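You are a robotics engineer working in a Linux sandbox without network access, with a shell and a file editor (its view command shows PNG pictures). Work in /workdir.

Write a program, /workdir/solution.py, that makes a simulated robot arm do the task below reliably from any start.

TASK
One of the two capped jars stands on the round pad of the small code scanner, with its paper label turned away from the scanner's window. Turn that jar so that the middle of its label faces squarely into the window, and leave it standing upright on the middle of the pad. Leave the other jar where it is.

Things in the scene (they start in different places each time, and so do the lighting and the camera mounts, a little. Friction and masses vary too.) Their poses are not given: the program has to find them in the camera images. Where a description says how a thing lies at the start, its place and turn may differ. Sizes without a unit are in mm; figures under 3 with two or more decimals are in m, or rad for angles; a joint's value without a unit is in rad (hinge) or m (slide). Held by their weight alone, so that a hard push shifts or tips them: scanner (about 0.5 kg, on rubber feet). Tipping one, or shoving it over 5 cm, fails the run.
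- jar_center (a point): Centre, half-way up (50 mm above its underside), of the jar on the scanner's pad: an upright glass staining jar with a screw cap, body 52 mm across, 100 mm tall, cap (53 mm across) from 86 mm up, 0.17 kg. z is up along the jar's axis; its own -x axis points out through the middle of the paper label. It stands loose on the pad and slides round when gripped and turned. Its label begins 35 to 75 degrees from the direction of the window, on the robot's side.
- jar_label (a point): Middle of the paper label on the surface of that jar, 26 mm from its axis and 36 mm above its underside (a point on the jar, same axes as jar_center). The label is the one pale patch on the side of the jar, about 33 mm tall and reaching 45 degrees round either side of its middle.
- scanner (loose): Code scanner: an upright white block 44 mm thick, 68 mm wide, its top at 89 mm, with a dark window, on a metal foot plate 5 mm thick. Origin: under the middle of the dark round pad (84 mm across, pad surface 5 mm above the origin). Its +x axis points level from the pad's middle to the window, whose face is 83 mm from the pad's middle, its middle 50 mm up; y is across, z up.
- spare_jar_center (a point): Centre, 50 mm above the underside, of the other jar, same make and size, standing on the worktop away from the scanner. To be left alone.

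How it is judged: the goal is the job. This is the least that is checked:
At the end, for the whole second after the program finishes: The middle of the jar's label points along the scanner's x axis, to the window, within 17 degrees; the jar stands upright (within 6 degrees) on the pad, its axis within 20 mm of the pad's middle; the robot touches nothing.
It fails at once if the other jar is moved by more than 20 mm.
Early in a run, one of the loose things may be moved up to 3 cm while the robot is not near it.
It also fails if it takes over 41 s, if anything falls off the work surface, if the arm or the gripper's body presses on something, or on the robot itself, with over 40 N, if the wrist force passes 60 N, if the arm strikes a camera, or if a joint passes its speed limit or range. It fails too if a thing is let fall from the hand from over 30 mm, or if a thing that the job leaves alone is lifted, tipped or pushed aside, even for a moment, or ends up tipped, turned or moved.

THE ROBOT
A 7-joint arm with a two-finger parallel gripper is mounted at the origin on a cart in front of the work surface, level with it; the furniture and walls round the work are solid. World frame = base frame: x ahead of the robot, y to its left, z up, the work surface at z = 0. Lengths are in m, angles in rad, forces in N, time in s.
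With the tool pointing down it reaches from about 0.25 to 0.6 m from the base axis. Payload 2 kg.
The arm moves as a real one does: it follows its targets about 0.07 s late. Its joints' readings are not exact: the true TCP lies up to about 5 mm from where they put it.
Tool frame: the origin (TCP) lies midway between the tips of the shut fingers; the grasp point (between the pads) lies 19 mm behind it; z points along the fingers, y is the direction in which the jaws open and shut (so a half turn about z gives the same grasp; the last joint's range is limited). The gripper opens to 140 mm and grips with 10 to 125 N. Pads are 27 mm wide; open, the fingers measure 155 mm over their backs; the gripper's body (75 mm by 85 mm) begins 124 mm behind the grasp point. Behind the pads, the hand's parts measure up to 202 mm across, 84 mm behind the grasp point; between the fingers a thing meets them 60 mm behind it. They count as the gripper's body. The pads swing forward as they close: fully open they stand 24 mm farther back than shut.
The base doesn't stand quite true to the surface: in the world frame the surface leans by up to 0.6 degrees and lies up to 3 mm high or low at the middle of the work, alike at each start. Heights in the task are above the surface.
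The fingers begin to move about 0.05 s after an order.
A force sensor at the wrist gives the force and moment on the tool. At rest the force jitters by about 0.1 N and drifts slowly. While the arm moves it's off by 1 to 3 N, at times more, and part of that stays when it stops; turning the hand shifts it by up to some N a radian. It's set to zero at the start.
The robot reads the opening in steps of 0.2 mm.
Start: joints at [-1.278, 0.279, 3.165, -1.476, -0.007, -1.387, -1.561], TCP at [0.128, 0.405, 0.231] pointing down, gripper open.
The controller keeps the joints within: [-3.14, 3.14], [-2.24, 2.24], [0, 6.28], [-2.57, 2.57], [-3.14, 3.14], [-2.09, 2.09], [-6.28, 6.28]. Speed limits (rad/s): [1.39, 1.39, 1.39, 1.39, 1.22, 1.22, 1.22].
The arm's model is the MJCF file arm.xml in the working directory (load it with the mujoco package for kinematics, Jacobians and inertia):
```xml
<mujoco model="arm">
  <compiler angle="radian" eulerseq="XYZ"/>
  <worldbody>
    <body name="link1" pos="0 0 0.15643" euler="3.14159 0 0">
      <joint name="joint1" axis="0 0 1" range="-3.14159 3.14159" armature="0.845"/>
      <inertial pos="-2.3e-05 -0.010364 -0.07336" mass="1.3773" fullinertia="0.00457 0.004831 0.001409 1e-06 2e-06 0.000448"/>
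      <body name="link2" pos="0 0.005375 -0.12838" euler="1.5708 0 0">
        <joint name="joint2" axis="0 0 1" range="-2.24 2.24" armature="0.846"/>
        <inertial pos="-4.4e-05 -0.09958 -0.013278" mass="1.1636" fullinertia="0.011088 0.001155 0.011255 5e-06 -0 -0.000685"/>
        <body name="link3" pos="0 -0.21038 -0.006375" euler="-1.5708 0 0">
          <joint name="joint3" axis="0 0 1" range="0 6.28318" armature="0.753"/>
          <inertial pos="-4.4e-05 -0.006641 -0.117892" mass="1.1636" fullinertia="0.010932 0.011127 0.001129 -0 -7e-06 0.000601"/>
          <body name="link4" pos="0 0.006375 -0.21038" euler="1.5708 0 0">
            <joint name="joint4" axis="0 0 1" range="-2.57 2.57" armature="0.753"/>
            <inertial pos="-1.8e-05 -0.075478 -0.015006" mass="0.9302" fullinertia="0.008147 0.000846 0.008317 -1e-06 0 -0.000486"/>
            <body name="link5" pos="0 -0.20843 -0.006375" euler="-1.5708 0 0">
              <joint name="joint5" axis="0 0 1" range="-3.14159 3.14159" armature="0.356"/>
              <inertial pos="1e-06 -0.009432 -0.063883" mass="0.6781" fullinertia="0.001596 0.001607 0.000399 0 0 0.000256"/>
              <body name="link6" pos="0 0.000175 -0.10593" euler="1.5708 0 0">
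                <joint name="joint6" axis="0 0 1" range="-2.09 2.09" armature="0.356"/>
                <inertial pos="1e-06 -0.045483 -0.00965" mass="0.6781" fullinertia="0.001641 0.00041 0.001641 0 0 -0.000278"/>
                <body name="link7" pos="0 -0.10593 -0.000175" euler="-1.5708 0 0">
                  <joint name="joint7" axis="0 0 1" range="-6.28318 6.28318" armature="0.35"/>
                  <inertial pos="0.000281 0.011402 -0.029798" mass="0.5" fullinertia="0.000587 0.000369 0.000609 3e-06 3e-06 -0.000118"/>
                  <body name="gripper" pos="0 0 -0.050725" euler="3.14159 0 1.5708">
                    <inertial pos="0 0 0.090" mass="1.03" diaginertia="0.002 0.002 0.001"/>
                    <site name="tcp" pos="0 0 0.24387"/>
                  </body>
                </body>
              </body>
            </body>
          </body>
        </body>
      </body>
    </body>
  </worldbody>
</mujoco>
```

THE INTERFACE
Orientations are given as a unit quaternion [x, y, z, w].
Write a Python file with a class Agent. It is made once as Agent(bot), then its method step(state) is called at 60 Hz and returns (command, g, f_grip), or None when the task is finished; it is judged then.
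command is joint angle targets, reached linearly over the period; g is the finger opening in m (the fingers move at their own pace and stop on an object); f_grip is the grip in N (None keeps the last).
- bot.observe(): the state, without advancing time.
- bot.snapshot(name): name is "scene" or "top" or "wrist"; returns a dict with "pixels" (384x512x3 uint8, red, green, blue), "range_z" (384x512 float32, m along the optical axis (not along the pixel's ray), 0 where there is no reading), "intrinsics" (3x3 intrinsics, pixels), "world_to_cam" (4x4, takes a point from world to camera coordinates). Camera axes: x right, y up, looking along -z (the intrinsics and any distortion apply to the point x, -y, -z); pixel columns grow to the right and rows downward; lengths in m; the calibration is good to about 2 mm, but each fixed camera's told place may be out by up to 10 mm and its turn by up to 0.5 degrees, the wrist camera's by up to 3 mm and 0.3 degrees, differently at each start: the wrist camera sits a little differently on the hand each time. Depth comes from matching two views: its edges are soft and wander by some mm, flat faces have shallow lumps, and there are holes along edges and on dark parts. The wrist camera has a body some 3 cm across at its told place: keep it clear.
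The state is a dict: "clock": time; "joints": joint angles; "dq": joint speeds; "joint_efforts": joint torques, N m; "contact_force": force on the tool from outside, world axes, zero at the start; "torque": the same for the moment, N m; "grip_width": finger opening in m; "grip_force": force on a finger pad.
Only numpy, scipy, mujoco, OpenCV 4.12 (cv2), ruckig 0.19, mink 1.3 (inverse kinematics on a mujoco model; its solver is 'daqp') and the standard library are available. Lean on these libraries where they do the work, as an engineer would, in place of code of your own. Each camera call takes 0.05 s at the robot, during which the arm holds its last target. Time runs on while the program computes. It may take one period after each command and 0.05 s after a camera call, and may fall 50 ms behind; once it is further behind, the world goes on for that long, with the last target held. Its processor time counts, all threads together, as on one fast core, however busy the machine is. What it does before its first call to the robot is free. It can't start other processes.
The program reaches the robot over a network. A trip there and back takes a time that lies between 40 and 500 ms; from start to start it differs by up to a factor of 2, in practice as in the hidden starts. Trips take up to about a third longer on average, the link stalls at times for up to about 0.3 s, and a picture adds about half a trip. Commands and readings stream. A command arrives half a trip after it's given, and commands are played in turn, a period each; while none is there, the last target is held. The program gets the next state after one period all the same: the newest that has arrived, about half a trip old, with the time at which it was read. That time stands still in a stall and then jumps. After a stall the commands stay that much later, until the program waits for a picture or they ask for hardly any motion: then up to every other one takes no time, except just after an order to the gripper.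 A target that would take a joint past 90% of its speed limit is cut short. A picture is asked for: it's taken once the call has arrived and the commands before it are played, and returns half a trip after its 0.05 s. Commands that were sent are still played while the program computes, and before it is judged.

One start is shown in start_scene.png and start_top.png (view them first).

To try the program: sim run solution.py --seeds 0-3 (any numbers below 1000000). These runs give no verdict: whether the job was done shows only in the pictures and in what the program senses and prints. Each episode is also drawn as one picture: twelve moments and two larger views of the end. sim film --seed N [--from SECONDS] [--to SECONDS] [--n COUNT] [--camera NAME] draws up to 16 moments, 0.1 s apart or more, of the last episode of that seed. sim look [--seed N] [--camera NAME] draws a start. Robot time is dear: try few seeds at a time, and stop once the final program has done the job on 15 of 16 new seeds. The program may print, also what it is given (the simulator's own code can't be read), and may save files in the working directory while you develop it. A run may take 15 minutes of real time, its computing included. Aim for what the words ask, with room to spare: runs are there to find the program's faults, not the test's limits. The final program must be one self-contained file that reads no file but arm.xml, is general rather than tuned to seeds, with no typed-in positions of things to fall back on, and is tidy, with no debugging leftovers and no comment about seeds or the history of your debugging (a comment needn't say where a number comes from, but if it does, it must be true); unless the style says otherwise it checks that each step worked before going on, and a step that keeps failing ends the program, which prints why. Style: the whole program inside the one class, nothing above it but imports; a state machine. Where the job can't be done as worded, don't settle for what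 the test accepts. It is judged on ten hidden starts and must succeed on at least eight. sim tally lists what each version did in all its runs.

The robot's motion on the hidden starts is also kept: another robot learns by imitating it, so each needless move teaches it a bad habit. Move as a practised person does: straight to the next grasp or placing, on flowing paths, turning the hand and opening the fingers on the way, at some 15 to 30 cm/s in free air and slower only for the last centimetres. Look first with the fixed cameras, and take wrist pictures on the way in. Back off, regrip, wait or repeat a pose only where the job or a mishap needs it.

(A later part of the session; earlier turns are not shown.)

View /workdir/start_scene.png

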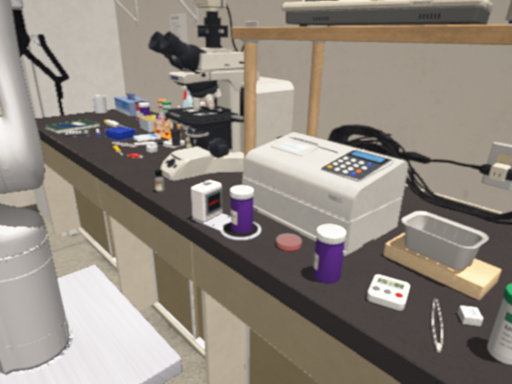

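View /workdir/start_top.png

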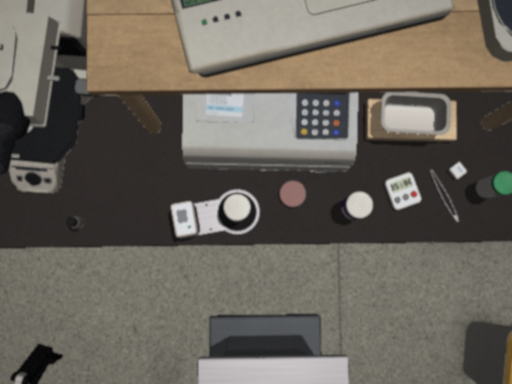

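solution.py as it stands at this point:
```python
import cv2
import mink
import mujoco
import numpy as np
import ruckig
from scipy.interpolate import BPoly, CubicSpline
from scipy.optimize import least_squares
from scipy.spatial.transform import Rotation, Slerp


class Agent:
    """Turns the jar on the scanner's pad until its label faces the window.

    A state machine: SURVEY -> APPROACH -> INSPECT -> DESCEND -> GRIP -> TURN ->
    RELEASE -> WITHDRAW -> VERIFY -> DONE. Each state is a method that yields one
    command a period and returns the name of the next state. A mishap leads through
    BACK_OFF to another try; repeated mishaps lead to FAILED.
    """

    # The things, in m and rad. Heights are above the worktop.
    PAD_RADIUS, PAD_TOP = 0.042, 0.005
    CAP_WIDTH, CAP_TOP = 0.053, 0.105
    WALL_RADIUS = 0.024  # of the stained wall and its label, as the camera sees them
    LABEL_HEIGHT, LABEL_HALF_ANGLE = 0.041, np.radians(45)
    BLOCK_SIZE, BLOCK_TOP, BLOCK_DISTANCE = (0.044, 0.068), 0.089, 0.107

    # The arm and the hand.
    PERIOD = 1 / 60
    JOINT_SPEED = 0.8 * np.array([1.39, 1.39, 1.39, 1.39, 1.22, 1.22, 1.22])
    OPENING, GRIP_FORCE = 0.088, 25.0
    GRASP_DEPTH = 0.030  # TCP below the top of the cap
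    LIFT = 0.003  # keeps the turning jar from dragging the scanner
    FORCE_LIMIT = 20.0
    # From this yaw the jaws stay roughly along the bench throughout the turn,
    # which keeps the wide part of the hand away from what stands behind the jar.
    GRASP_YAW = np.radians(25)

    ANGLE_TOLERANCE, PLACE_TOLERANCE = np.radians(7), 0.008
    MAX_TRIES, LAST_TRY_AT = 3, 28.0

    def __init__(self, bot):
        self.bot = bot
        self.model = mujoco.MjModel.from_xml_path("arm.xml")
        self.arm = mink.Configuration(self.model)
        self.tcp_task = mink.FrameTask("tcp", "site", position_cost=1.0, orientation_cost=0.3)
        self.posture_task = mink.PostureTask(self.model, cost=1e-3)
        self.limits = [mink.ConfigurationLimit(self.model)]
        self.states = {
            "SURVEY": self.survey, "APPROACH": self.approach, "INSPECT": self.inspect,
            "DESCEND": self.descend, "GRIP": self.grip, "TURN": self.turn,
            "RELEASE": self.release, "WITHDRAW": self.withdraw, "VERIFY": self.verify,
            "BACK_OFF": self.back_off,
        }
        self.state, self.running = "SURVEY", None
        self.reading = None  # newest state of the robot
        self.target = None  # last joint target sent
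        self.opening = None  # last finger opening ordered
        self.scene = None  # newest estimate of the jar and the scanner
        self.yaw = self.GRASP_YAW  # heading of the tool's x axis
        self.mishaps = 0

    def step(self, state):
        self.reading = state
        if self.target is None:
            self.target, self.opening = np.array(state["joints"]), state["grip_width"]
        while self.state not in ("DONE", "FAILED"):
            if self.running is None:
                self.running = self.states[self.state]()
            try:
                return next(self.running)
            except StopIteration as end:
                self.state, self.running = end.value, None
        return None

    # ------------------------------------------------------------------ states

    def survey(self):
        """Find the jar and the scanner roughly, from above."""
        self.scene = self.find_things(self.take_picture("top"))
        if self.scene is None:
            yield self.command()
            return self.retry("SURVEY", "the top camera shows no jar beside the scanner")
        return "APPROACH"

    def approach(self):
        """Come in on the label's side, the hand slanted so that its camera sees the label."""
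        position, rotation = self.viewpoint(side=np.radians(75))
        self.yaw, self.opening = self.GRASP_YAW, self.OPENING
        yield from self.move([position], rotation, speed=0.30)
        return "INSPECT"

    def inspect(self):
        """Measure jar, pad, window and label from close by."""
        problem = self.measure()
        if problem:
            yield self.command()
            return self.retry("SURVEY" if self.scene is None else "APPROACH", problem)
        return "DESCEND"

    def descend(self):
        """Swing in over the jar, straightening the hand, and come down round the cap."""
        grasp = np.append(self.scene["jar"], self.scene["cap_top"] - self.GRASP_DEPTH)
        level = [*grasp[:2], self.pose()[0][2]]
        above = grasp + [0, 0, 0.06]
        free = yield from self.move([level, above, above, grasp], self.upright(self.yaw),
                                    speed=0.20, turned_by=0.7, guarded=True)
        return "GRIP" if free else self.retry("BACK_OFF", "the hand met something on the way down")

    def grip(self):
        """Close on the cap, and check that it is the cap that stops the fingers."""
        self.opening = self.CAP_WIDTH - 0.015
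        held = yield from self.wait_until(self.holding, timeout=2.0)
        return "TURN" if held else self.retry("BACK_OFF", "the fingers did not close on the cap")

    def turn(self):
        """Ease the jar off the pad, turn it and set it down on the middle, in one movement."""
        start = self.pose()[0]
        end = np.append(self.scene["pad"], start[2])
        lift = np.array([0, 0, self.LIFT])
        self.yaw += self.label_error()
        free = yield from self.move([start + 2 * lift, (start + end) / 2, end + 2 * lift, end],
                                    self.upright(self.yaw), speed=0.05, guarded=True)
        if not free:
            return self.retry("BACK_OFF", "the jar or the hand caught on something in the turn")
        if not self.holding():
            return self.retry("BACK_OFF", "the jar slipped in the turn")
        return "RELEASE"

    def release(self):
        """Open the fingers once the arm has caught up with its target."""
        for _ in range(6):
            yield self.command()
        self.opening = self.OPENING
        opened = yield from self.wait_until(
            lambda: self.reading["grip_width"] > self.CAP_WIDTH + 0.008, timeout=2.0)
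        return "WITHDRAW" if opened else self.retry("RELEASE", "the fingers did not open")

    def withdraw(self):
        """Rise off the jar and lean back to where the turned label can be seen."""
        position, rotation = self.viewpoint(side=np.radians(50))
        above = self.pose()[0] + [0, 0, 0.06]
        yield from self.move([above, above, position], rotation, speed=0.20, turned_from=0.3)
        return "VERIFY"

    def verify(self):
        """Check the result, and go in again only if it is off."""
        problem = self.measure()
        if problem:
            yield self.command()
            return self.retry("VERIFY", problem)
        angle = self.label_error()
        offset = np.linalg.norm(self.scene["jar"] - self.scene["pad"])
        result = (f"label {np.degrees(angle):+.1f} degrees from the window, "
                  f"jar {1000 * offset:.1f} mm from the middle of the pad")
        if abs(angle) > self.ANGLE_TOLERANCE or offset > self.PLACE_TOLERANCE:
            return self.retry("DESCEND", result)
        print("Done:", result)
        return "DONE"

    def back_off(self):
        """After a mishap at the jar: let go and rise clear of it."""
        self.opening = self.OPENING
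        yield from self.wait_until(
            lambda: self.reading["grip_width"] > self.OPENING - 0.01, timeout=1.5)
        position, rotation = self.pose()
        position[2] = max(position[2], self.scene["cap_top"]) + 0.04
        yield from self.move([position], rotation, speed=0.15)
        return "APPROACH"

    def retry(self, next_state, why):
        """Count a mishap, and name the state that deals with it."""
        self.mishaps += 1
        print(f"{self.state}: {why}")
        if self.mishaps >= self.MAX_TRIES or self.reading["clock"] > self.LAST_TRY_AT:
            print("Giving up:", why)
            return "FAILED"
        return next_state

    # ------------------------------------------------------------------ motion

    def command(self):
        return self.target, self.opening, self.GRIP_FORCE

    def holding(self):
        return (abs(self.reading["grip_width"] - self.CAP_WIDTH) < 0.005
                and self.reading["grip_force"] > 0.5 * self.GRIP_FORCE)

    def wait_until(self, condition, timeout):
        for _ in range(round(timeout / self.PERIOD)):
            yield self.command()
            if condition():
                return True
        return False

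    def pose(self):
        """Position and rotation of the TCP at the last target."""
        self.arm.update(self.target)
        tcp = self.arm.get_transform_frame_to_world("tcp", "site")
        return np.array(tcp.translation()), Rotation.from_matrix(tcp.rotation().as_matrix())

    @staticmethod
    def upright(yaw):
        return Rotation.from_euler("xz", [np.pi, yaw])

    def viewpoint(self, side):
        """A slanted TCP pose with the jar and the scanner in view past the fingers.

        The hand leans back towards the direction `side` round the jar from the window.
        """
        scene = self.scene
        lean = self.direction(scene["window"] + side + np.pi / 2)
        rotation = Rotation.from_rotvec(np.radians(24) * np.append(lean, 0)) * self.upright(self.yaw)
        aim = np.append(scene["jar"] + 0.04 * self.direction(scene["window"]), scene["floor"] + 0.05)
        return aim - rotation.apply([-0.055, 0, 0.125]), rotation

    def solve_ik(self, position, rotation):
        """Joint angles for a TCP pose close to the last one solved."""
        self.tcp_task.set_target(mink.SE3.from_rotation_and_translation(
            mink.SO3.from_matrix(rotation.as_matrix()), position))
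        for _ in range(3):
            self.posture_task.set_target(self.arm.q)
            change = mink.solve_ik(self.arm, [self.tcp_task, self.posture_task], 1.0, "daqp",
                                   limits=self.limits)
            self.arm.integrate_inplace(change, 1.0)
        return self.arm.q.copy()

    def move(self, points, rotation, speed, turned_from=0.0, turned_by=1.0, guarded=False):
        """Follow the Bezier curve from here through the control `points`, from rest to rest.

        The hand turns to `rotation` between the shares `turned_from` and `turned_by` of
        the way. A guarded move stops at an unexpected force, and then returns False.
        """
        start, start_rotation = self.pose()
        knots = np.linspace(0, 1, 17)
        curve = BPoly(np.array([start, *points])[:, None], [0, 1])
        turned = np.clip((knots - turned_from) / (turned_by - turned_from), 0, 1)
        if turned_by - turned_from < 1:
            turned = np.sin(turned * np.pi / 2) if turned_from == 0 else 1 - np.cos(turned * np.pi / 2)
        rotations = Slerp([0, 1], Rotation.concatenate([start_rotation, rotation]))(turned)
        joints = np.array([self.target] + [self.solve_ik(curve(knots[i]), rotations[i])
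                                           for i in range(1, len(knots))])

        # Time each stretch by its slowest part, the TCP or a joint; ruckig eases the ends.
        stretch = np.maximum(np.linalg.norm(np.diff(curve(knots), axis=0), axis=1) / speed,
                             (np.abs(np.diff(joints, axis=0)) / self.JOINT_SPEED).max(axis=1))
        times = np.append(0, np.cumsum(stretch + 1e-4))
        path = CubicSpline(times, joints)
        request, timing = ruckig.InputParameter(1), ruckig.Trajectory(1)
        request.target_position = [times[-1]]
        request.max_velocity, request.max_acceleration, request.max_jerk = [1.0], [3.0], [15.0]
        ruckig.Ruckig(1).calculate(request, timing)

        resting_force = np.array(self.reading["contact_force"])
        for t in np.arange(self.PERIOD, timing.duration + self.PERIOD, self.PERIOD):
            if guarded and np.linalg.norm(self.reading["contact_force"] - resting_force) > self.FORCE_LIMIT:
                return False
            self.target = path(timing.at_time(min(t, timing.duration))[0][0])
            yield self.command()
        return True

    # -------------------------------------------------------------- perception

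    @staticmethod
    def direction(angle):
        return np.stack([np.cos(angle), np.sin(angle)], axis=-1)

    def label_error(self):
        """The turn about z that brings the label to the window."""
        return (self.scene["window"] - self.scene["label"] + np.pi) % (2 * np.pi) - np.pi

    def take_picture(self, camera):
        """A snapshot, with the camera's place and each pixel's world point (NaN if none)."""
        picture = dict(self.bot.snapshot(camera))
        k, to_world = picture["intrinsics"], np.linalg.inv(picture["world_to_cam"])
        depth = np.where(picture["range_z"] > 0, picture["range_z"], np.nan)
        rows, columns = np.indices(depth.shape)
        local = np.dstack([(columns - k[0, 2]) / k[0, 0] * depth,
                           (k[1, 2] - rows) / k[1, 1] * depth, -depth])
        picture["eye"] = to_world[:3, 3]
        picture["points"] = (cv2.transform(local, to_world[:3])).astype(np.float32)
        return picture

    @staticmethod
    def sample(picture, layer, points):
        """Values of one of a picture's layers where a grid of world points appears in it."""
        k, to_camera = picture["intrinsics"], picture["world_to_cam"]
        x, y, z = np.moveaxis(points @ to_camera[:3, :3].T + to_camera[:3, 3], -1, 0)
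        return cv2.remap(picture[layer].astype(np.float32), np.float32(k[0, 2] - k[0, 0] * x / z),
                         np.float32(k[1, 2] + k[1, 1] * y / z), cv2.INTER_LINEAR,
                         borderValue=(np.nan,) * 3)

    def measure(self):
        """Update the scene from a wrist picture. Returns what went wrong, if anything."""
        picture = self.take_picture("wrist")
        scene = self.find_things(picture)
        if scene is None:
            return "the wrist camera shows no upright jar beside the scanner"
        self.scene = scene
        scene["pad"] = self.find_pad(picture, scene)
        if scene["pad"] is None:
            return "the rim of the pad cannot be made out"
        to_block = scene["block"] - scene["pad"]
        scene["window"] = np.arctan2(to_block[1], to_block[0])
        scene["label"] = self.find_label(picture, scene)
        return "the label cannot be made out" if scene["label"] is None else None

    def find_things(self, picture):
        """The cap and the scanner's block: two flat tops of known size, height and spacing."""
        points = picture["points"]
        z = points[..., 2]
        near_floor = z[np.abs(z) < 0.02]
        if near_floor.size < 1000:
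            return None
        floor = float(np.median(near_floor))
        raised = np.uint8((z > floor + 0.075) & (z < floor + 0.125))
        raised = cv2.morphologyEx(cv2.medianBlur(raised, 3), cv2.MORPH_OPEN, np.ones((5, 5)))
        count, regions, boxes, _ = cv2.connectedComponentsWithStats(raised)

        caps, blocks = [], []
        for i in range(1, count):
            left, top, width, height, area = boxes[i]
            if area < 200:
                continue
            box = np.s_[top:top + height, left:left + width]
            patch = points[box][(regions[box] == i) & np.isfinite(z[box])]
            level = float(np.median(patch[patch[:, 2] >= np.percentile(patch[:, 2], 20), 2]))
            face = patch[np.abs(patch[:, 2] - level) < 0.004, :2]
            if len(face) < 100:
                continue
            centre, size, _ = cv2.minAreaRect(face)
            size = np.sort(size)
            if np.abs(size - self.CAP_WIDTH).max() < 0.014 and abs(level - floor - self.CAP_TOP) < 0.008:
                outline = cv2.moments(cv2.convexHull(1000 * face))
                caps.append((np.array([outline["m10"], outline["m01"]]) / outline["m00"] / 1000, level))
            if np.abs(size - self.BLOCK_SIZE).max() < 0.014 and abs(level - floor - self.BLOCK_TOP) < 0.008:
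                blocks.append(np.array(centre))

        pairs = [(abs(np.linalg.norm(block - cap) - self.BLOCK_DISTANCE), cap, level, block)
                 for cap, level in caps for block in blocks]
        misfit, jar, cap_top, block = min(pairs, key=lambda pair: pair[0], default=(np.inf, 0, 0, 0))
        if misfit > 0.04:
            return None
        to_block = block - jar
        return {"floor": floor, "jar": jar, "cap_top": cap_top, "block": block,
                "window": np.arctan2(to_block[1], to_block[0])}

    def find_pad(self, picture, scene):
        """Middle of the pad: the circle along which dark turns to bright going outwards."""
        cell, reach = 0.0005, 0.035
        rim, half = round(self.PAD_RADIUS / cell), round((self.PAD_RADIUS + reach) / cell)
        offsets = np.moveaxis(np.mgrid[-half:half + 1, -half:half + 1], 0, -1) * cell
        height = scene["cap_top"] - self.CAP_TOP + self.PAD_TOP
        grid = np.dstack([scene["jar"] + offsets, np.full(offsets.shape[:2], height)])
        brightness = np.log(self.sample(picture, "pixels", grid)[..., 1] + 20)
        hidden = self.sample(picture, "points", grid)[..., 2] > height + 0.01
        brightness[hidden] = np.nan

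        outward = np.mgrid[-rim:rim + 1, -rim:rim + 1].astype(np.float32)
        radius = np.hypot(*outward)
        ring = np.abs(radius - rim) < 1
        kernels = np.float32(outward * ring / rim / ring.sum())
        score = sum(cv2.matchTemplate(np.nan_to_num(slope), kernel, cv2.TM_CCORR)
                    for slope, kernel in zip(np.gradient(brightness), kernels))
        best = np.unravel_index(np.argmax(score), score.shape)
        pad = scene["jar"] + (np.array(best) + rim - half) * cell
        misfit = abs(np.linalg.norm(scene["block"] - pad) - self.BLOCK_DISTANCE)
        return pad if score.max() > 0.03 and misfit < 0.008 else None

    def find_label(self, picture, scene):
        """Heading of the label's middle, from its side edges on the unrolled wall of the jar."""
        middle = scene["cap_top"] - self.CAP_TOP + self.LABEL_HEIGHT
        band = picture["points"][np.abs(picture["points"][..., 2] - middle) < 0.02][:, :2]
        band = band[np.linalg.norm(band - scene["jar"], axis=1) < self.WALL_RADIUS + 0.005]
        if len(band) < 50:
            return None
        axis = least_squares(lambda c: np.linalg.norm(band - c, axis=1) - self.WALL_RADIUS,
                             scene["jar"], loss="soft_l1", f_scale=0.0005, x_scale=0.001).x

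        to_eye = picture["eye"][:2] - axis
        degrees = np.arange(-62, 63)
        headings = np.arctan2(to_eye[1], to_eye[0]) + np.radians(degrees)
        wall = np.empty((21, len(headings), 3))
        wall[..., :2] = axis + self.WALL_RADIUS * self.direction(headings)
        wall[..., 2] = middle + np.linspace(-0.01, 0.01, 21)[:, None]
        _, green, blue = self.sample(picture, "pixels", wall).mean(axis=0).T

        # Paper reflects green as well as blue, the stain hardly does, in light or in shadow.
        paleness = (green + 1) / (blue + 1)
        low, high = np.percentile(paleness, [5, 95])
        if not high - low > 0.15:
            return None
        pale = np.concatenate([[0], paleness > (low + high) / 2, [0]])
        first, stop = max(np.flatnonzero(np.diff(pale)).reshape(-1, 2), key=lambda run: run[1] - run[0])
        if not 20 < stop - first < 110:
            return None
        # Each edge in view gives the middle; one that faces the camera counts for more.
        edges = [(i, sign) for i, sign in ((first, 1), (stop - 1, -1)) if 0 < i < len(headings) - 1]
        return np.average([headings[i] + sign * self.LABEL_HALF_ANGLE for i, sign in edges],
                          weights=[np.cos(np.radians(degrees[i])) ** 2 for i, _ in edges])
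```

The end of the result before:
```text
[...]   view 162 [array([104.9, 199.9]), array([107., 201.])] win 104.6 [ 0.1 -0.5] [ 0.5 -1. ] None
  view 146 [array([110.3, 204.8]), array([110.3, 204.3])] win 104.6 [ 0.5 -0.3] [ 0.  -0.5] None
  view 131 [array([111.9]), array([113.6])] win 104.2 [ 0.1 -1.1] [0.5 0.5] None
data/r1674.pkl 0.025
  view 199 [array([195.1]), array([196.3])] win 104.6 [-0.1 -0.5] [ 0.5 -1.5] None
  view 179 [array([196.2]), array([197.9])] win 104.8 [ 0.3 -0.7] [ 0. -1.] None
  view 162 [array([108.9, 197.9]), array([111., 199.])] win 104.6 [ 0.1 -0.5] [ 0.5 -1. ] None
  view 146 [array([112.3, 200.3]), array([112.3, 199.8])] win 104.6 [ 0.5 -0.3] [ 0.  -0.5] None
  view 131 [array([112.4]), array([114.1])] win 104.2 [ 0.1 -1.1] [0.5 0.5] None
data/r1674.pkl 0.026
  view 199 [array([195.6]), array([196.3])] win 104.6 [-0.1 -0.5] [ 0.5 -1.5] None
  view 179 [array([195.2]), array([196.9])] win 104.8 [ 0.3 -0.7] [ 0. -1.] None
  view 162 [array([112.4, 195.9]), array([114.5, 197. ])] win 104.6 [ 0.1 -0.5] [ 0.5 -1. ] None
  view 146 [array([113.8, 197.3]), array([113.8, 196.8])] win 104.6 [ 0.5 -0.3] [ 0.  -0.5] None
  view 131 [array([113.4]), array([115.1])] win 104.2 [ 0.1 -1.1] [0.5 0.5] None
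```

```bash
cd /workdir; cat > solution.py <<'E'
import cv2
import mink
import mujoco
import numpy as np
import ruckig
from scipy.interpolate import BPoly, CubicSpline
from scipy.optimize import least_squares
from scipy.spatial.transform import Rotation


class Agent:
    """Turns the jar on the scanner's pad until its label faces the window.

    A state machine: SURVEY -> APPROACH -> INSPECT -> DESCEND -> GRIP -> TURN ->
    RELEASE -> WITHDRAW -> VERIFY -> DONE. Each state is a method that returns the
    name of the next; one that takes time yields a command each period until then.
    A mishap leads through BACK_OFF to a fresh SURVEY, repeated mishaps to FAILED.
    """

    # The things, in m and rad. Heights are above the worktop.
    PAD_RADIUS, PAD_TOP = 0.042, 0.005
    JAR_RADIUS, CAP_WIDTH, CAP_TOP = 0.026, 0.053, 0.105
    LABEL_HEIGHT = 0.041
    LABEL_HALF_ANGLE = np.radians(41.5)  # as measured in wrist pictures
    BLOCK_SIZE, BLOCK_TOP = (0.044, 0.068), 0.089
    BLOCK_DISTANCE = 0.107  # from the middle of the pad to the middle of the block

    # The arm and the hand.
    PERIOD = 1 / 60
    JOINT_SPEED = 0.8 * np.array([1.39, 1.39, 1.39, 1.39, 1.22, 1.22, 1.22])
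    WIDE_OPEN, OPEN, GRIP_FORCE = 0.140, 0.088, 25.0
    GRASP_DEPTH = 0.030  # TCP below the top of the cap
    LIFT = 0.003  # keeps the turning jar from dragging the scanner
    FORCE_LIMIT = 20.0
    # From this yaw the jaws stay roughly along the bench throughout the turn,
    # which keeps the wide part of the hand away from what stands behind the jar.
    GRASP_YAW = np.radians(25)

    ANGLE_TOLERANCE, PLACE_TOLERANCE = np.radians(7), 0.008
    MAX_MISHAPS, LAST_TRY_AT = 3, 27.0

    def __init__(self, bot):
        self.bot = bot
        model = mujoco.MjModel.from_xml_path("arm.xml")
        self.arm = mink.Configuration(model)
        self.tcp_task = mink.FrameTask("tcp", "site", position_cost=1.0, orientation_cost=0.3)
        self.posture_task = mink.PostureTask(model, cost=1e-3)
        self.limits = [mink.ConfigurationLimit(model)]
        self.states = {
            "SURVEY": self.survey, "APPROACH": self.approach, "INSPECT": self.inspect,
            "DESCEND": self.descend, "GRIP": self.grip, "TURN": self.turn,
            "RELEASE": self.release, "WITHDRAW": self.withdraw, "VERIFY": self.verify,
            "BACK_OFF": self.back_off,
        }
        self.state, self.running = "SURVEY", None
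        self.reading = None  # newest state of the robot
        self.target = None  # last joint target sent
        self.opening = self.WIDE_OPEN  # last finger opening ordered
        self.yaw = self.GRASP_YAW  # heading of the tool's x axis
        self.scene = None  # newest estimate of the jar and the scanner
        self.mishaps = []

    def step(self, state):
        self.reading = state
        if self.target is None:
            self.target = np.array(state["joints"])
        while self.state not in ("DONE", "FAILED"):
            outcome = self.running or self.states[self.state]()
            if isinstance(outcome, str):
                self.state = outcome
                continue
            try:
                self.running = outcome
                return next(outcome)
            except StopIteration as end:
                self.state, self.running = end.value, None
        if self.state == "FAILED":
            print("Giving up:", self.mishaps[-1])
        return None

    # ------------------------------------------------------------------ states

    def survey(self):
        """Find the jar and the scanner roughly, from above."""
        scene = self.find_things(self.take_picture("top"))
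        if scene is None:
            return self.mishap("the top camera shows no upright jar beside the scanner", "SURVEY")
        self.scene = scene
        return "APPROACH"

    def approach(self):
        """Come in on the label's side, the hand slanted so that its camera sees the label."""
        self.yaw, self.opening = self.GRASP_YAW, self.WIDE_OPEN
        yield from self.move([self.viewpoint(side=np.radians(75))], speed=0.30)
        return "INSPECT"

    def inspect(self):
        """Measure jar, pad, window and label from close by."""
        problem = self.measure()
        if problem:
            return self.mishap(problem)
        return self.finish() if self.job_done() else "DESCEND"

    def descend(self):
        """Swing in over the jar, straightening the hand, and come down round the cap."""
        scene = self.scene
        height = scene["cap_top"] - self.GRASP_DEPTH
        if np.linalg.norm(scene["block"] - scene["jar"]) < self.BLOCK_DISTANCE - 0.014:
            height = scene["floor"] + self.BLOCK_TOP + 0.003  # no room for a finger beside the block
        heights = (self.pose()[0][2], height + 0.06, height + 0.06, height)
        self.opening = self.OPEN
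        free = yield from self.move([(np.append(scene["jar"], z), self.upright()) for z in heights],
                                    speed=0.20, guarded=True)
        return "GRIP" if free else self.mishap("the hand met something on the way down")

    def grip(self):
        """Close on the cap, and check that it is the cap that stops the fingers."""
        self.opening = self.CAP_WIDTH - 0.015
        held = yield from self.wait_until(self.holding, timeout=2.0)
        return "TURN" if held else self.mishap("the fingers did not close on the cap")

    def turn(self):
        """Ease the jar off the pad, turn it and set it down on the middle, in one movement."""
        start, unturned = self.pose()
        end = np.append(self.scene["pad"], start[2])
        arch = np.array([0, 0, self.LIFT * 4 / 3])
        self.yaw += self.label_error()
        free = yield from self.move(
            [(start + arch, unturned), (end + arch, self.upright()), (end, self.upright())],
            speed=0.05, guarded=True)
        if not free:
            return self.mishap("the jar or the hand caught on something in the turn")
        return "RELEASE" if self.holding() else self.mishap("the jar slipped in the turn")

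    def release(self):
        """Open the fingers, and check that they have let go."""
        self.opening = self.OPEN
        opened = yield from self.wait_until(self.clear_of_cap, timeout=2.0)
        return "WITHDRAW" if opened else self.mishap("the fingers did not open", "RELEASE")

    def withdraw(self):
        """Rise off the jar and lean back to where the turned label can be seen."""
        position, rotation = self.pose()
        above = (position + [0, 0, 0.06], rotation)
        yield from self.move([above, above, self.viewpoint(side=np.radians(55))], speed=0.20)
        return "VERIFY"

    def verify(self):
        """Check the result, and go in again only if it is off."""
        problem = self.measure()
        if problem:
            return self.mishap(problem)
        return self.finish() if self.job_done() else self.mishap(self.result(), "DESCEND")

    def back_off(self):
        """After a mishap: let go, rise, and draw back out of the top camera's way."""
        self.opening = max(self.opening, self.OPEN)
        yield from self.wait_until(self.clear_of_cap, timeout=2.0)
        position, rotation = self.pose()
        above = np.append(position[:2], self.scene["cap_top"] + 0.10)
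        away = above * [0.65, 0.65, 1]
        yield from self.move([(above, rotation), (above, rotation), (away, self.upright())], speed=0.25)
        return "FAILED" if self.out_of_tries() else "SURVEY"

    def mishap(self, why, next_state="BACK_OFF"):
        """Note what went wrong, and name the state that deals with it."""
        print(f"{self.state}: {why}")
        self.mishaps.append(why)
        return "FAILED" if self.out_of_tries() and next_state != "BACK_OFF" else next_state

    def finish(self):
        print("Done:", self.result())
        return "DONE"

    # ------------------------------------------------------------------ checks

    def out_of_tries(self):
        return len(self.mishaps) >= self.MAX_MISHAPS or self.reading["clock"] > self.LAST_TRY_AT

    def holding(self):
        return (abs(self.reading["grip_width"] - self.CAP_WIDTH) < 0.005
                and self.reading["grip_force"] > 0.5 * self.GRIP_FORCE)

    def clear_of_cap(self):
        return self.reading["grip_width"] > self.CAP_WIDTH + 0.008

    def label_error(self):
        """The turn about z that brings the label to the window."""
        return (self.scene["window"] - self.scene["label"] + np.pi) % (2 * np.pi) - np.pi

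    def place_error(self):
        return np.linalg.norm(self.scene["jar"] - self.scene["pad"])

    def job_done(self):
        return abs(self.label_error()) < self.ANGLE_TOLERANCE and self.place_error() < self.PLACE_TOLERANCE

    def result(self):
        return (f"label {np.degrees(self.label_error()):+.1f} degrees from the window, "
                f"jar {1000 * self.place_error():.1f} mm from the middle of the pad")

    # ------------------------------------------------------------------ motion

    def command(self):
        return self.target, self.opening, self.GRIP_FORCE

    def wait_until(self, condition, timeout):
        for _ in range(round(timeout / self.PERIOD)):
            yield self.command()
            if condition():
                return True
        return False

    def pose(self):
        """Position and rotation of the TCP at the last target."""
        self.arm.update(self.target)
        tcp = self.arm.get_transform_frame_to_world("tcp", "site")
        return np.array(tcp.translation()), Rotation.from_matrix(tcp.rotation().as_matrix())

    def upright(self):
        """The hand's rotation when it points straight down."""
        return Rotation.from_euler("xz", [np.pi, self.yaw])

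    def viewpoint(self, side):
        """A slanted TCP pose with the jar and the scanner in view past the fingers.

        The hand leans back towards the direction `side` round the jar from the window.
        """
        scene = self.scene
        hinge = np.append(self.direction(scene["window"] + side + np.pi / 2), 0)
        rotation = Rotation.from_rotvec(np.radians(24) * hinge) * self.upright()
        aim = np.append(scene["jar"] + 0.04 * self.direction(scene["window"]), scene["cap_top"])
        return aim - rotation.apply([-0.045, 0, 0.07]), rotation

    def solve_ik(self, position, rotation):
        """Joint angles for a TCP pose close to the last one solved."""
        self.tcp_task.set_target(mink.SE3.from_rotation_and_translation(
            mink.SO3.from_matrix(rotation.as_matrix()), position))
        for _ in range(3):
            self.posture_task.set_target(self.arm.q)
            change = mink.solve_ik(self.arm, [self.tcp_task, self.posture_task], 1.0, "daqp",
                                   limits=self.limits)
            self.arm.integrate_inplace(change, 1.0)
        return self.arm.q.copy()

    def move(self, poses, speed, guarded=False):
        """Follow the Bezier curve from here with the control `poses`, from rest to rest.

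        A guarded move stops at an unexpected force, and then returns False.
        """
        start = self.pose()
        controls = np.array([np.append(position, (rotation * start[1].inv()).as_rotvec())
                             for position, rotation in [start, *poses]])
        knots = BPoly(controls[:, None], [0, 1])(np.linspace(0, 1, 21))
        joints = np.array([self.target] + [
            self.solve_ik(knot[:3], Rotation.from_rotvec(knot[3:]) * start[1]) for knot in knots[1:]])

        # Time each stretch by its slowest part, the TCP or a joint; ruckig eases the ends.
        stretch = np.maximum(np.linalg.norm(np.diff(knots[:, :3], axis=0), axis=1) / speed,
                             (np.abs(np.diff(joints, axis=0)) / self.JOINT_SPEED).max(axis=1))
        times = np.append(0, np.cumsum(stretch + 1e-4))
        path = CubicSpline(times, joints)
        request, timing = ruckig.InputParameter(1), ruckig.Trajectory(1)
        request.target_position = [times[-1]]
        request.max_velocity, request.max_acceleration, request.max_jerk = [1.0], [3.0], [15.0]
        ruckig.Ruckig(1).calculate(request, timing)

        resting_force = np.array(self.reading["contact_force"])
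        for t in np.arange(self.PERIOD, timing.duration + self.PERIOD, self.PERIOD):
            force = np.linalg.norm(self.reading["contact_force"] - resting_force)
            if guarded and force > self.FORCE_LIMIT:
                self.target = np.array(self.reading["joints"])
                return False
            self.target = path(timing.at_time(min(t, timing.duration))[0][0])
            yield self.command()
        return True

    # -------------------------------------------------------------- perception

    @staticmethod
    def direction(heading):
        return np.stack([np.cos(heading), np.sin(heading)], axis=-1)

    @staticmethod
    def heading(vector):
        return np.arctan2(vector[1], vector[0])

    def take_picture(self, camera):
        """A snapshot, with the camera's place and each pixel's world point (NaN if none)."""
        picture = dict(self.bot.snapshot(camera))
        k, to_world = picture["intrinsics"], np.linalg.inv(picture["world_to_cam"])
        depth = np.where(picture["range_z"] > 0, picture["range_z"], np.nan)
        rows, columns = np.indices(depth.shape)
        local = np.dstack([(columns - k[0, 2]) / k[0, 0] * depth,
                           (k[1, 2] - rows) / k[1, 1] * depth, -depth])
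        picture["eye"] = to_world[:3, 3]
        picture["points"] = np.float32(cv2.transform(local, to_world[:3]))
        return picture

    @staticmethod
    def sample(picture, layer, points):
        """Values of one of a picture's layers where a grid of world points appears in it."""
        k, to_camera = picture["intrinsics"], picture["world_to_cam"]
        x, y, z = np.moveaxis(points @ to_camera[:3, :3].T + to_camera[:3, 3], -1, 0)
        return cv2.remap(np.float32(picture[layer]), np.float32(k[0, 2] - k[0, 0] * x / z),
                         np.float32(k[1, 2] + k[1, 1] * y / z), cv2.INTER_LINEAR,
                         borderValue=(np.nan,) * 3)

    def measure(self):
        """Update the scene from a wrist picture. Returns what went wrong, if anything."""
        picture = self.take_picture("wrist")
        scene = self.find_things(picture)
        if scene is None:
            return "the wrist camera shows no upright jar beside the scanner"
        scene["pad"] = self.find_pad(picture, scene)
        if scene["pad"] is None:
            return "the rim of the pad cannot be made out"
        scene["window"] = self.heading(scene["block"] - scene["pad"])
        scene["label"] = self.find_label(picture, scene)
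        if scene["label"] is None:
            return "the label cannot be made out"
        self.scene = scene
        return None

    def find_things(self, picture):
        """The cap and the scanner's block: two flat tops of known size, height and spacing."""
        z = picture["points"][..., 2]
        worktop = z[np.abs(z) < 0.02]
        if worktop.size < 1000:
            return None
        floor = float(np.median(worktop))
        tops = self.find_tops(picture, floor)

        def misfit(pair):
            cap, block = pair
            spacing = np.linalg.norm(block["middle"] - cap["middle"])
            return np.linalg.norm([*(cap["size"] - self.CAP_WIDTH), *(block["size"] - self.BLOCK_SIZE),
                                   cap["level"] - floor - self.CAP_TOP,
                                   block["level"] - floor - self.BLOCK_TOP,
                                   0.5 * (spacing - self.BLOCK_DISTANCE)])

        pair = min(((a, b) for a in tops for b in tops if a is not b), key=misfit, default=None)
        if pair is None or misfit(pair) > 0.028:
            return None
        cap, block = pair
        return {"floor": floor, "jar": cap["centroid"], "cap_top": cap["level"],
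                "block": block["middle"], "window": self.heading(block["middle"] - cap["centroid"])}

    def find_tops(self, picture, floor):
        """Level faces, at least 25 mm across, at about the height of the cap and the block."""
        points = picture["points"]
        z = points[..., 2]
        across = int(0.025 * picture["intrinsics"][0, 0] / (picture["eye"][2] - self.CAP_TOP)) | 1
        raised = np.uint8((z > floor + 0.075) & (z < floor + 0.125))
        raised = cv2.morphologyEx(raised, cv2.MORPH_CLOSE, np.ones((3, 3)))
        raised = cv2.morphologyEx(raised, cv2.MORPH_OPEN,
                                  cv2.getStructuringElement(cv2.MORPH_ELLIPSE, (across, across)))
        count, regions = cv2.connectedComponents(raised)
        tops = []
        for i in range(1, count):
            patch = points[(regions == i) & np.isfinite(z)]
            level = float(np.percentile(patch[:, 2], 60))
            face = patch[np.abs(patch[:, 2] - level) < 0.004, :2]
            if len(face) < 100:
                continue
            middle, size, _ = cv2.minAreaRect(face)
            outline = cv2.moments(cv2.convexHull(1000 * face))
            tops.append({"level": level, "middle": np.array(middle), "size": np.sort(size),
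                         "centroid": np.array([outline["m10"], outline["m01"]]) / outline["m00"] / 1000})
        return tops

    def find_pad(self, picture, scene):
        """Middle of the pad: the circle along which dark turns to bright going outwards."""
        cell, reach = 0.0005, 0.042
        rim, half = round(self.PAD_RADIUS / cell), round((self.PAD_RADIUS + reach) / cell)
        offsets = np.moveaxis(np.mgrid[-half:half + 1, -half:half + 1], 0, -1) * cell
        height = scene["cap_top"] - self.CAP_TOP + self.PAD_TOP
        grid = np.dstack([scene["jar"] + offsets, np.full(offsets.shape[:2], height)])
        brightness = np.log(self.sample(picture, "pixels", grid)[..., 1] + 20)
        hidden = self.sample(picture, "points", grid)[..., 2] > height + 0.01
        brightness[hidden] = np.nan

        outward = np.mgrid[-rim:rim + 1, -rim:rim + 1]
        ring = np.abs(np.hypot(*outward) - rim) < 1
        kernels = np.float32(outward * ring / rim / ring.sum())
        score = sum(cv2.matchTemplate(np.nan_to_num(slope), kernel, cv2.TM_CCORR)
                    for slope, kernel in zip(np.gradient(brightness), kernels))
        best = np.unravel_index(np.argmax(score), score.shape)
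        pad = scene["jar"] + (np.array(best) + rim - half) * cell
        misfit = abs(np.linalg.norm(scene["block"] - pad) - self.BLOCK_DISTANCE)
        return pad if score.max() > 0.04 and misfit < 0.008 else None

    def find_label(self, picture, scene):
        """Heading of the label's middle, from its side edges on the unrolled wall of the jar."""
        height = scene["cap_top"] - self.CAP_TOP + self.LABEL_HEIGHT
        band = picture["points"][np.abs(picture["points"][..., 2] - height) < 0.02][:, :2]
        band = band[np.linalg.norm(band - scene["jar"], axis=1) < self.JAR_RADIUS + 0.005]
        if len(band) < 50:
            return None
        axis = least_squares(lambda c: np.linalg.norm(band - c, axis=1) - self.JAR_RADIUS,
                             scene["jar"], loss="soft_l1", f_scale=0.0005, x_scale=0.001).x

        off_view = np.radians(np.arange(-56, 56.1, 0.5))
        headings = self.heading(picture["eye"][:2] - axis) + off_view
        wall = np.empty((21, len(headings), 3))
        wall[..., :2] = axis + self.JAR_RADIUS * self.direction(headings)
        wall[..., 2] = height + np.linspace(-0.01, 0.01, 21)[:, None]
        _, green, blue = self.sample(picture, "pixels", wall).mean(axis=0).T

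        # Paper reflects green as well as blue, the stain hardly does, in light or in shadow.
        paleness = (green + 1) / (blue + 1)
        low, high = np.percentile(paleness, [5, 95])
        if not high - low > 0.12:
            return None
        pale = np.concatenate([[0], paleness > (low + high) / 2, [0]])
        first, stop = max(np.flatnonzero(np.diff(pale)).reshape(-1, 2), key=lambda run: run[1] - run[0])

        # Each edge in view gives the middle; one that faces the camera counts for more.
        edges = [(i, sign) for i, sign in ((first, 1), (stop - 1, -1)) if 0 < i < len(headings) - 1]
        middles = [headings[i] + sign * self.LABEL_HALF_ANGLE for i, sign in edges]
        if not edges or np.ptp(middles) > np.radians(15):
            return None
        return np.average(middles, weights=[np.cos(off_view[i]) ** 2 for i, _ in edges])
E
cat > off2.py <<'E'
import pickle,glob,numpy as np,time,sys
from solution import Agent
np.set_printoptions(precision=1,suppress=True)
src=open('solution.py').read().replace("        if pair is None or misfit","        print('  mf %.1f'%(1e3*misfit(pair)),pair[0]['size']*1e3,pair[1]['size']*1e3,'2nd %.0f'%(1e3*sorted(misfit((a,b)) for a in tops for b in tops if a is not b)[1]),end=' ')\n        if pair is None or misfit").replace("        return pad if","        print('pad %.2f %.1f'%(score.max(),misfit*1e3),end=' ')\n        return pad if").replace("        if not edges or","        print('lab %.2f'%(high-low),np.degrees(middles),end=' ')\n        if not edges or")
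exec(src)
class B:
    def snapshot(s,n): return s.s
b=B();A=Agent(b)
for n in sys.argv[1:]:
    L,P=pickle.load(open(n,'rb'));print(n)
    for st,p in P:
        b.s=p;t=time.process_time()
        if st=='SURVEY': A.find_things(A.take_picture('top'));print()
        else: r=A.measure();print(r or 'win %.1f '%np.degrees(A.scene['window'])+A.result()[:12],'%.1f'%(A.place_error()*1e3),'t%.3f'%(time.process_time()-t))
E
python off2.py data/r140*.pkl data/r167*.pkl; cat solution.py wrap.txt > dev.py; sim run dev.py --seeds 20-23 | tee o.txt;  python off2.py $(grep pkl o.txt)
```

```text
data/r1402.pkl
  mf 18.7 [41.8 43.5] [41.3 57.8] 2nd 35 
  mf 4.6 [50.1 52.6] [42.6 64.9] 2nd 33 pad 0.21 1.8 lab 0.72 [138.4 138.4] win 75.8 label -62.6  6.4 t0.066
  mf 9.4 [44.9 50. ] [42.8 65.3] 2nd 33 pad 0.18 3.1 lab 0.65 [78.2] win 75.7 label -2.6 d 4.3 t0.061
data/r1407.pkl
  mf 17.8 [41.6 42.1] [39.8 60.9] 2nd 38 
  mf 6.0 [49.8 52.4] [41.4 63.7] 2nd 32 pad 0.23 1.7 lab 0.71 [114.1] win 77.7 label -36.4  2.9 t0.073
  mf 5.1 [50.7 51.2] [41.7 64.5] 2nd 33 pad 0.20 2.2 lab 0.68 [81.3] win 78.2 label -3.1 d 2.8 t0.069
data/r1408.pkl
  mf 13.0 [44.7 47.1] [38.5 62.5] 2nd 34 
  mf 5.2 [50.  52.2] [41.2 65.1] 2nd 33 pad 0.19 1.1 lab 0.45 [154.3 154.3] win 105.2 label -49.1  1.0 t0.058
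  mf 5.3 [49.2 52.7] [42.2 65.2] 2nd 32 pad 0.19 1.9 lab 0.47 [108.9] win 104.6 label -4.3 d 3.0 t0.056
data/r1409.pkl
  mf 18.7 [42.3 44.2] [37.1 58.7] 2nd 37 
  mf 27.7 [49.4 52.2] [35.9 41.8] 2nd 35 pad 0.22 2.5 lab 0.69 [132.6] win 101.1 label -31.5  2.1 t0.055
  mf 6.7 [49.3 49.9] [41.7 64.1] 2nd 34 pad 0.19 1.9 lab 0.67 [97.8] win 93.6 label -4.2 d 1.0 t0.058
data/r1674.pkl
  mf 13.0 [44.7 47.1] [38.5 62.5] 2nd 34 
  mf 4.9 [49.6 51.8] [42.2 65.4] 2nd 33 pad 0.18 0.0 lab 0.47 [-205.9] win 104.6 label -49.5  1.6 t0.057
  mf 4.2 [50.7 51.2] [42.3 65.7] 2nd 33 pad 0.18 1.2 lab 0.45 [153.7] win 104.8 label -48.9  1.0 t0.058
  mf 5.5 [49.9 52.2] [41.2 64.6] 2nd 33 pad 0.17 1.3 lab 0.42 [154.4 154.4] win 104.8 label -49.6  1.1 t0.065
  mf 4.6 [50.7 51.6] [41.8 65.2] 2nd 33 pad 0.17 2.2 lab 0.35 [156.3 155.3] win 104.7 label -51.3  0.5 t0.060
  mf 4.5 [50.1 52.7] [42.8 65.3] 2nd 32 pad 0.16 2.9 lab 0.35 [155.4] win 104.4 label -51.0  0.7 t0.049
data/r1675.pkl
  mf 18.7 [41.8 43.5] [41.3 57.8] 2nd 35 
  mf 4.3 [50.1 52.4] [42.4 65.8] 2nd 33 pad 0.23 0.3 lab 0.68 [137.5] win 75.7 label -61.8  6.0 t0.049
  mf 3.9 [50.5 52.1] [42.4 66.1] 2nd 33 pad 0.21 1.3 lab 0.69 [139.1 138.6] win 75.4 label -63.4  5.8 t0.052
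  mf 3.8 [51.2 51.4] [42.5 65.6] 2nd 34 pad 0.22 1.3 lab 0.71 [139.1 139.1] win 75.6 label -63.5  5.7 t0.054
  mf 3.9 [50.  52.2] [42.4 66.8] 2nd 33 pad 0.22 2.3 lab 0.69 [138.6] win 75.6 label -63.0  6.5 t0.060
  mf 5.1 [49.4 51.3] [42.1 65.7] 2nd 33 pad 0.22 3.4 lab 0.69 [138.1] win 75.6 label -62.5  6.5 t0.061
seed 20: ran (9.77 s)
  peaks (forces smoothed over 0.04 s; joint_speed as a share of its limit): {'wrist_N': 2.27, 'joint_speed': 0.8}
  printed:
    0.00 APPROACH w140.1 g0.0 [0. 0. 0.] {'floor': 3.0, 'jar': [451.8, 128.2], 'cap_top': 105.5, 'block': [444.2, 231.9], 'window': 94.2}
    2.08 DESCEND w140.1 g0.0 [ 5.1 -0.8  0.6] {'floor': -2.4, 'jar': [455.9, 139.4], 'cap_top': 102.5, 'block': [450.7, 247.0], 'window': 91.7, 'pad': [453.9, 139.4], 'label': 163.9}
    4.08 GRIP w88.0 g0.0 [ 4.4 -0.  -1. ] 
    4.47 TURN w51.7 g25.6 [ 3.5 -0.4  2.1] 
    6.17 RELEASE w51.7 g25.5 [ 5.6 -5.5 -0.7] 
    6.59 WITHDRAW w88.0 g0.0 [ 5.3 -5.9 -0.1] 
    Done: label -2.1 degrees from the window, jar 2.7 mm from the middle of the pad
    7.92 DONE w88.0 g0.0 [ 3.2 -4.2  1.7] {'floor': -3.2, 'jar': [452.6, 140.1], 'cap_top': 103.4, 'block': [451.5, 246.7], 'window': 91.1, 'pad': [453.6, 137.6], 'label': 93.2}
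    data/r1749.pkl
seed 21: ran (8.77 s)
  peaks (forces smoothed over 0.04 s; joint_speed as a share of its limit): {'wrist_N': 3.39, 'joint_speed': 0.8}
  printed:
    0.00 APPROACH w140.1 g0.0 [0. 0. 0.] {'floor': 10.7, 'jar': [466.9, 135.7], 'cap_top': 115.7, 'block': [484.5, 237.2], 'window': 80.2}
    2.08 DESCEND w140.1 g0.0 [ 1.8 -1.8  0.7] {'floor': -3.7, 'jar': [456.4, 132.2], 'cap_top': 101.3, 'block': [474.9, 234.4], 'window': 81.5, 'pad': [458.9, 127.7], 'label': 129.8}
    3.97 GRIP w88.0 g0.0 [ 0.  -0.5  0.7] 
    4.33 TURN w51.7 g25.6 [0.9 0.4 2.4] 
    5.60 RELEASE w51.7 g25.4 [-0.5 -2.  -2.1] 
    5.85 WITHDRAW w61.8 g0.0 [-0.2 -1.8  0. ] 
    Done: label -0.4 degrees from the window, jar 2.5 mm from the middle of the pad
    7.16 DONE w88.0 g0.0 [ 0.5 -0.8  0.6] {'floor': -3.5, 'jar': [457.7, 127.7], 'cap_top': 101.8, 'block': [476.2, 235.5], 'window': 81.6, 'pad': [460.2, 127.7], 'label': 82.0}
    data/r1751.pkl
seed 22: ran (9.37 s)
  peaks (forces smoothed over 0.04 s; joint_speed as a share of its limit): {'wrist_N': 2.2, 'joint_speed': 0.81}
  printed:
    0.00 APPROACH w140.1 g0.0 [0. 0. 0.] {'floor': -2.7, 'jar': [457.3, 109.8], 'cap_top': 100.4, 'block': [453.2, 214.6], 'window': 92.2}
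    2.05 DESCEND w140.1 g0.0 [ 1.4 -0.1 -0.8] {'floor': -4.0, 'jar': [462.4, 113.9], 'cap_top': 100.8, 'block': [456.5, 220.9], 'window': 95.8, 'pad': [467.4, 113.9], 'label': 161.9}
    3.85 GRIP w88.0 g0.0 [-0.8  1.3 -0.4] 
    4.15 TURN w51.9 g26.3 [-0.2  0.9  6. ] 
    5.58 RELEASE w51.7 g25.4 [ 0.8  2.5 -1.2] 
    6.24 WITHDRAW w87.4 g0.0 [0.8 2.4 0.1] 
    Done: label -1.4 degrees from the window, jar 2.8 mm from the middle of the pad
    7.62 DONE w88.0 g0.0 [0.3 2.5 0.5] {'floor': -3.8, 'jar': [466.4, 114.7], 'cap_top': 102.0, 'block': [457.6, 220.7], 'window': 95.7, 'pad': [468.4, 112.7], 'label': 97.1}
    data/r1754.pkl
seed 23: ran (8.68 s)
  peaks (forces smoothed over 0.04 s; joint_speed as a share of its limit): {'wrist_N': 2.42, 'joint_speed': 0.8}
  printed:
    0.00 APPROACH w140.1 g0.0 [0. 0. 0.] {'floor': -3.0, 'jar': [487.5, 194.9], 'cap_top': 100.8, 'block': [507.8, 298.5], 'window': 78.9}
    2.06 DESCEND w140.1 g0.0 [-0.  -3.4  1.8] {'floor': -1.6, 'jar': [485.7, 208.9], 'cap_top': 103.0, 'block': [506.3, 309.9], 'window': 79.5, 'pad': [486.7, 204.4], 'label': 141.3}
    3.66 GRIP w88.0 g0.0 [-0.4 -4.1 -0.5] 
    3.98 TURN w51.7 g25.7 [-0.4 -3.5  1.6] 
    5.47 RELEASE w51.7 g25.7 [-5.3 -5.5  0.7] 
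    5.71 WITHDRAW w61.6 g0.0 [-5.2 -5.4  0.2] 
    Done: label -0.5 degrees from the window, jar 4.0 mm from the middle of the pad
    6.90 DONE w88.0 g0.0 [-4.9 -4.4  1.9] {'floor': -1.2, 'jar': [485.1, 205.9], 'cap_top': 103.6, 'block': [507.4, 309.2], 'window': 79.2, 'pad': [487.1, 202.4], 'label': 79.8}
    data/r1756.pkl
seed 20 drawn, picture: /workdir/pics/film_21_20.png
seed 21 drawn, picture: /workdir/pics/film_21_21.png
seed 22 drawn, picture: /workdir/pics/film_21_22.png
seed 23 drawn, picture: /workdir/pics/film_21_23.png
4 run
data/r1749.pkl
  mf 21.7 [40.  40.3] [41.3 57.7] 2nd 39 
  mf 4.6 [50.1 53.2] [41.8 65.3] 2nd 32 pad 0.21 0.6 lab 0.62 [163.9 163.9] win 91.7 label -72.2  2.0 t0.053
  mf 4.1 [50.5 52.2] [42.6 65.9] 2nd 33 pad 0.18 2.2 lab 0.52 [93.2] win 91.1 label -2.1 d 2.7 t0.051
data/r1751.pkl
  mf 18.4 [40.4 42.5] [39.5 61.4] 2nd 38 
  mf 5.6 [49.6 50.5] [42.7 64.9] 2nd 33 pad 0.22 0.9 lab 0.73 [129.2 130.2] win 81.5 label -48.3  5.1 t0.049
  mf 5.4 [49.1 52. ] [42.3 65.1] 2nd 32 pad 0.20 2.0 lab 0.68 [82.] win 81.6 label -0.4 d 2.5 t0.051
data/r1754.pkl
  mf 21.3 [38.9 42.6] [39.9 56.8] 2nd 36 
  mf 4.9 [49.6 51.7] [41.6 65.8] 2nd 33 pad 0.24 0.6 lab 0.78 [162.1 161.6] win 95.8 label -66.1  5.0 t0.049
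  mf 4.9 [50.1 51.5] [42.1 65.1] 2nd 33 pad 0.24 1.6 lab 0.71 [97.1] win 95.7 label -1.4 d 2.8 t0.050
data/r1756.pkl
  mf 18.8 [42.2 44.7] [43.5 55.3] 2nd 34 
  mf 4.4 [50.6 50.7] [42.9 66.6] 2nd 34 pad 0.24 0.3 lab 0.80 [141.3 141.3] win 79.5 label -61.8  4.6 t0.049
  mf 4.7 [50.6 51. ] [42.1 65.3] 2nd 33 pad 0.25 1.7 lab 0.71 [79.8] win 79.2 label -0.5 d 4.0 t0.047
```

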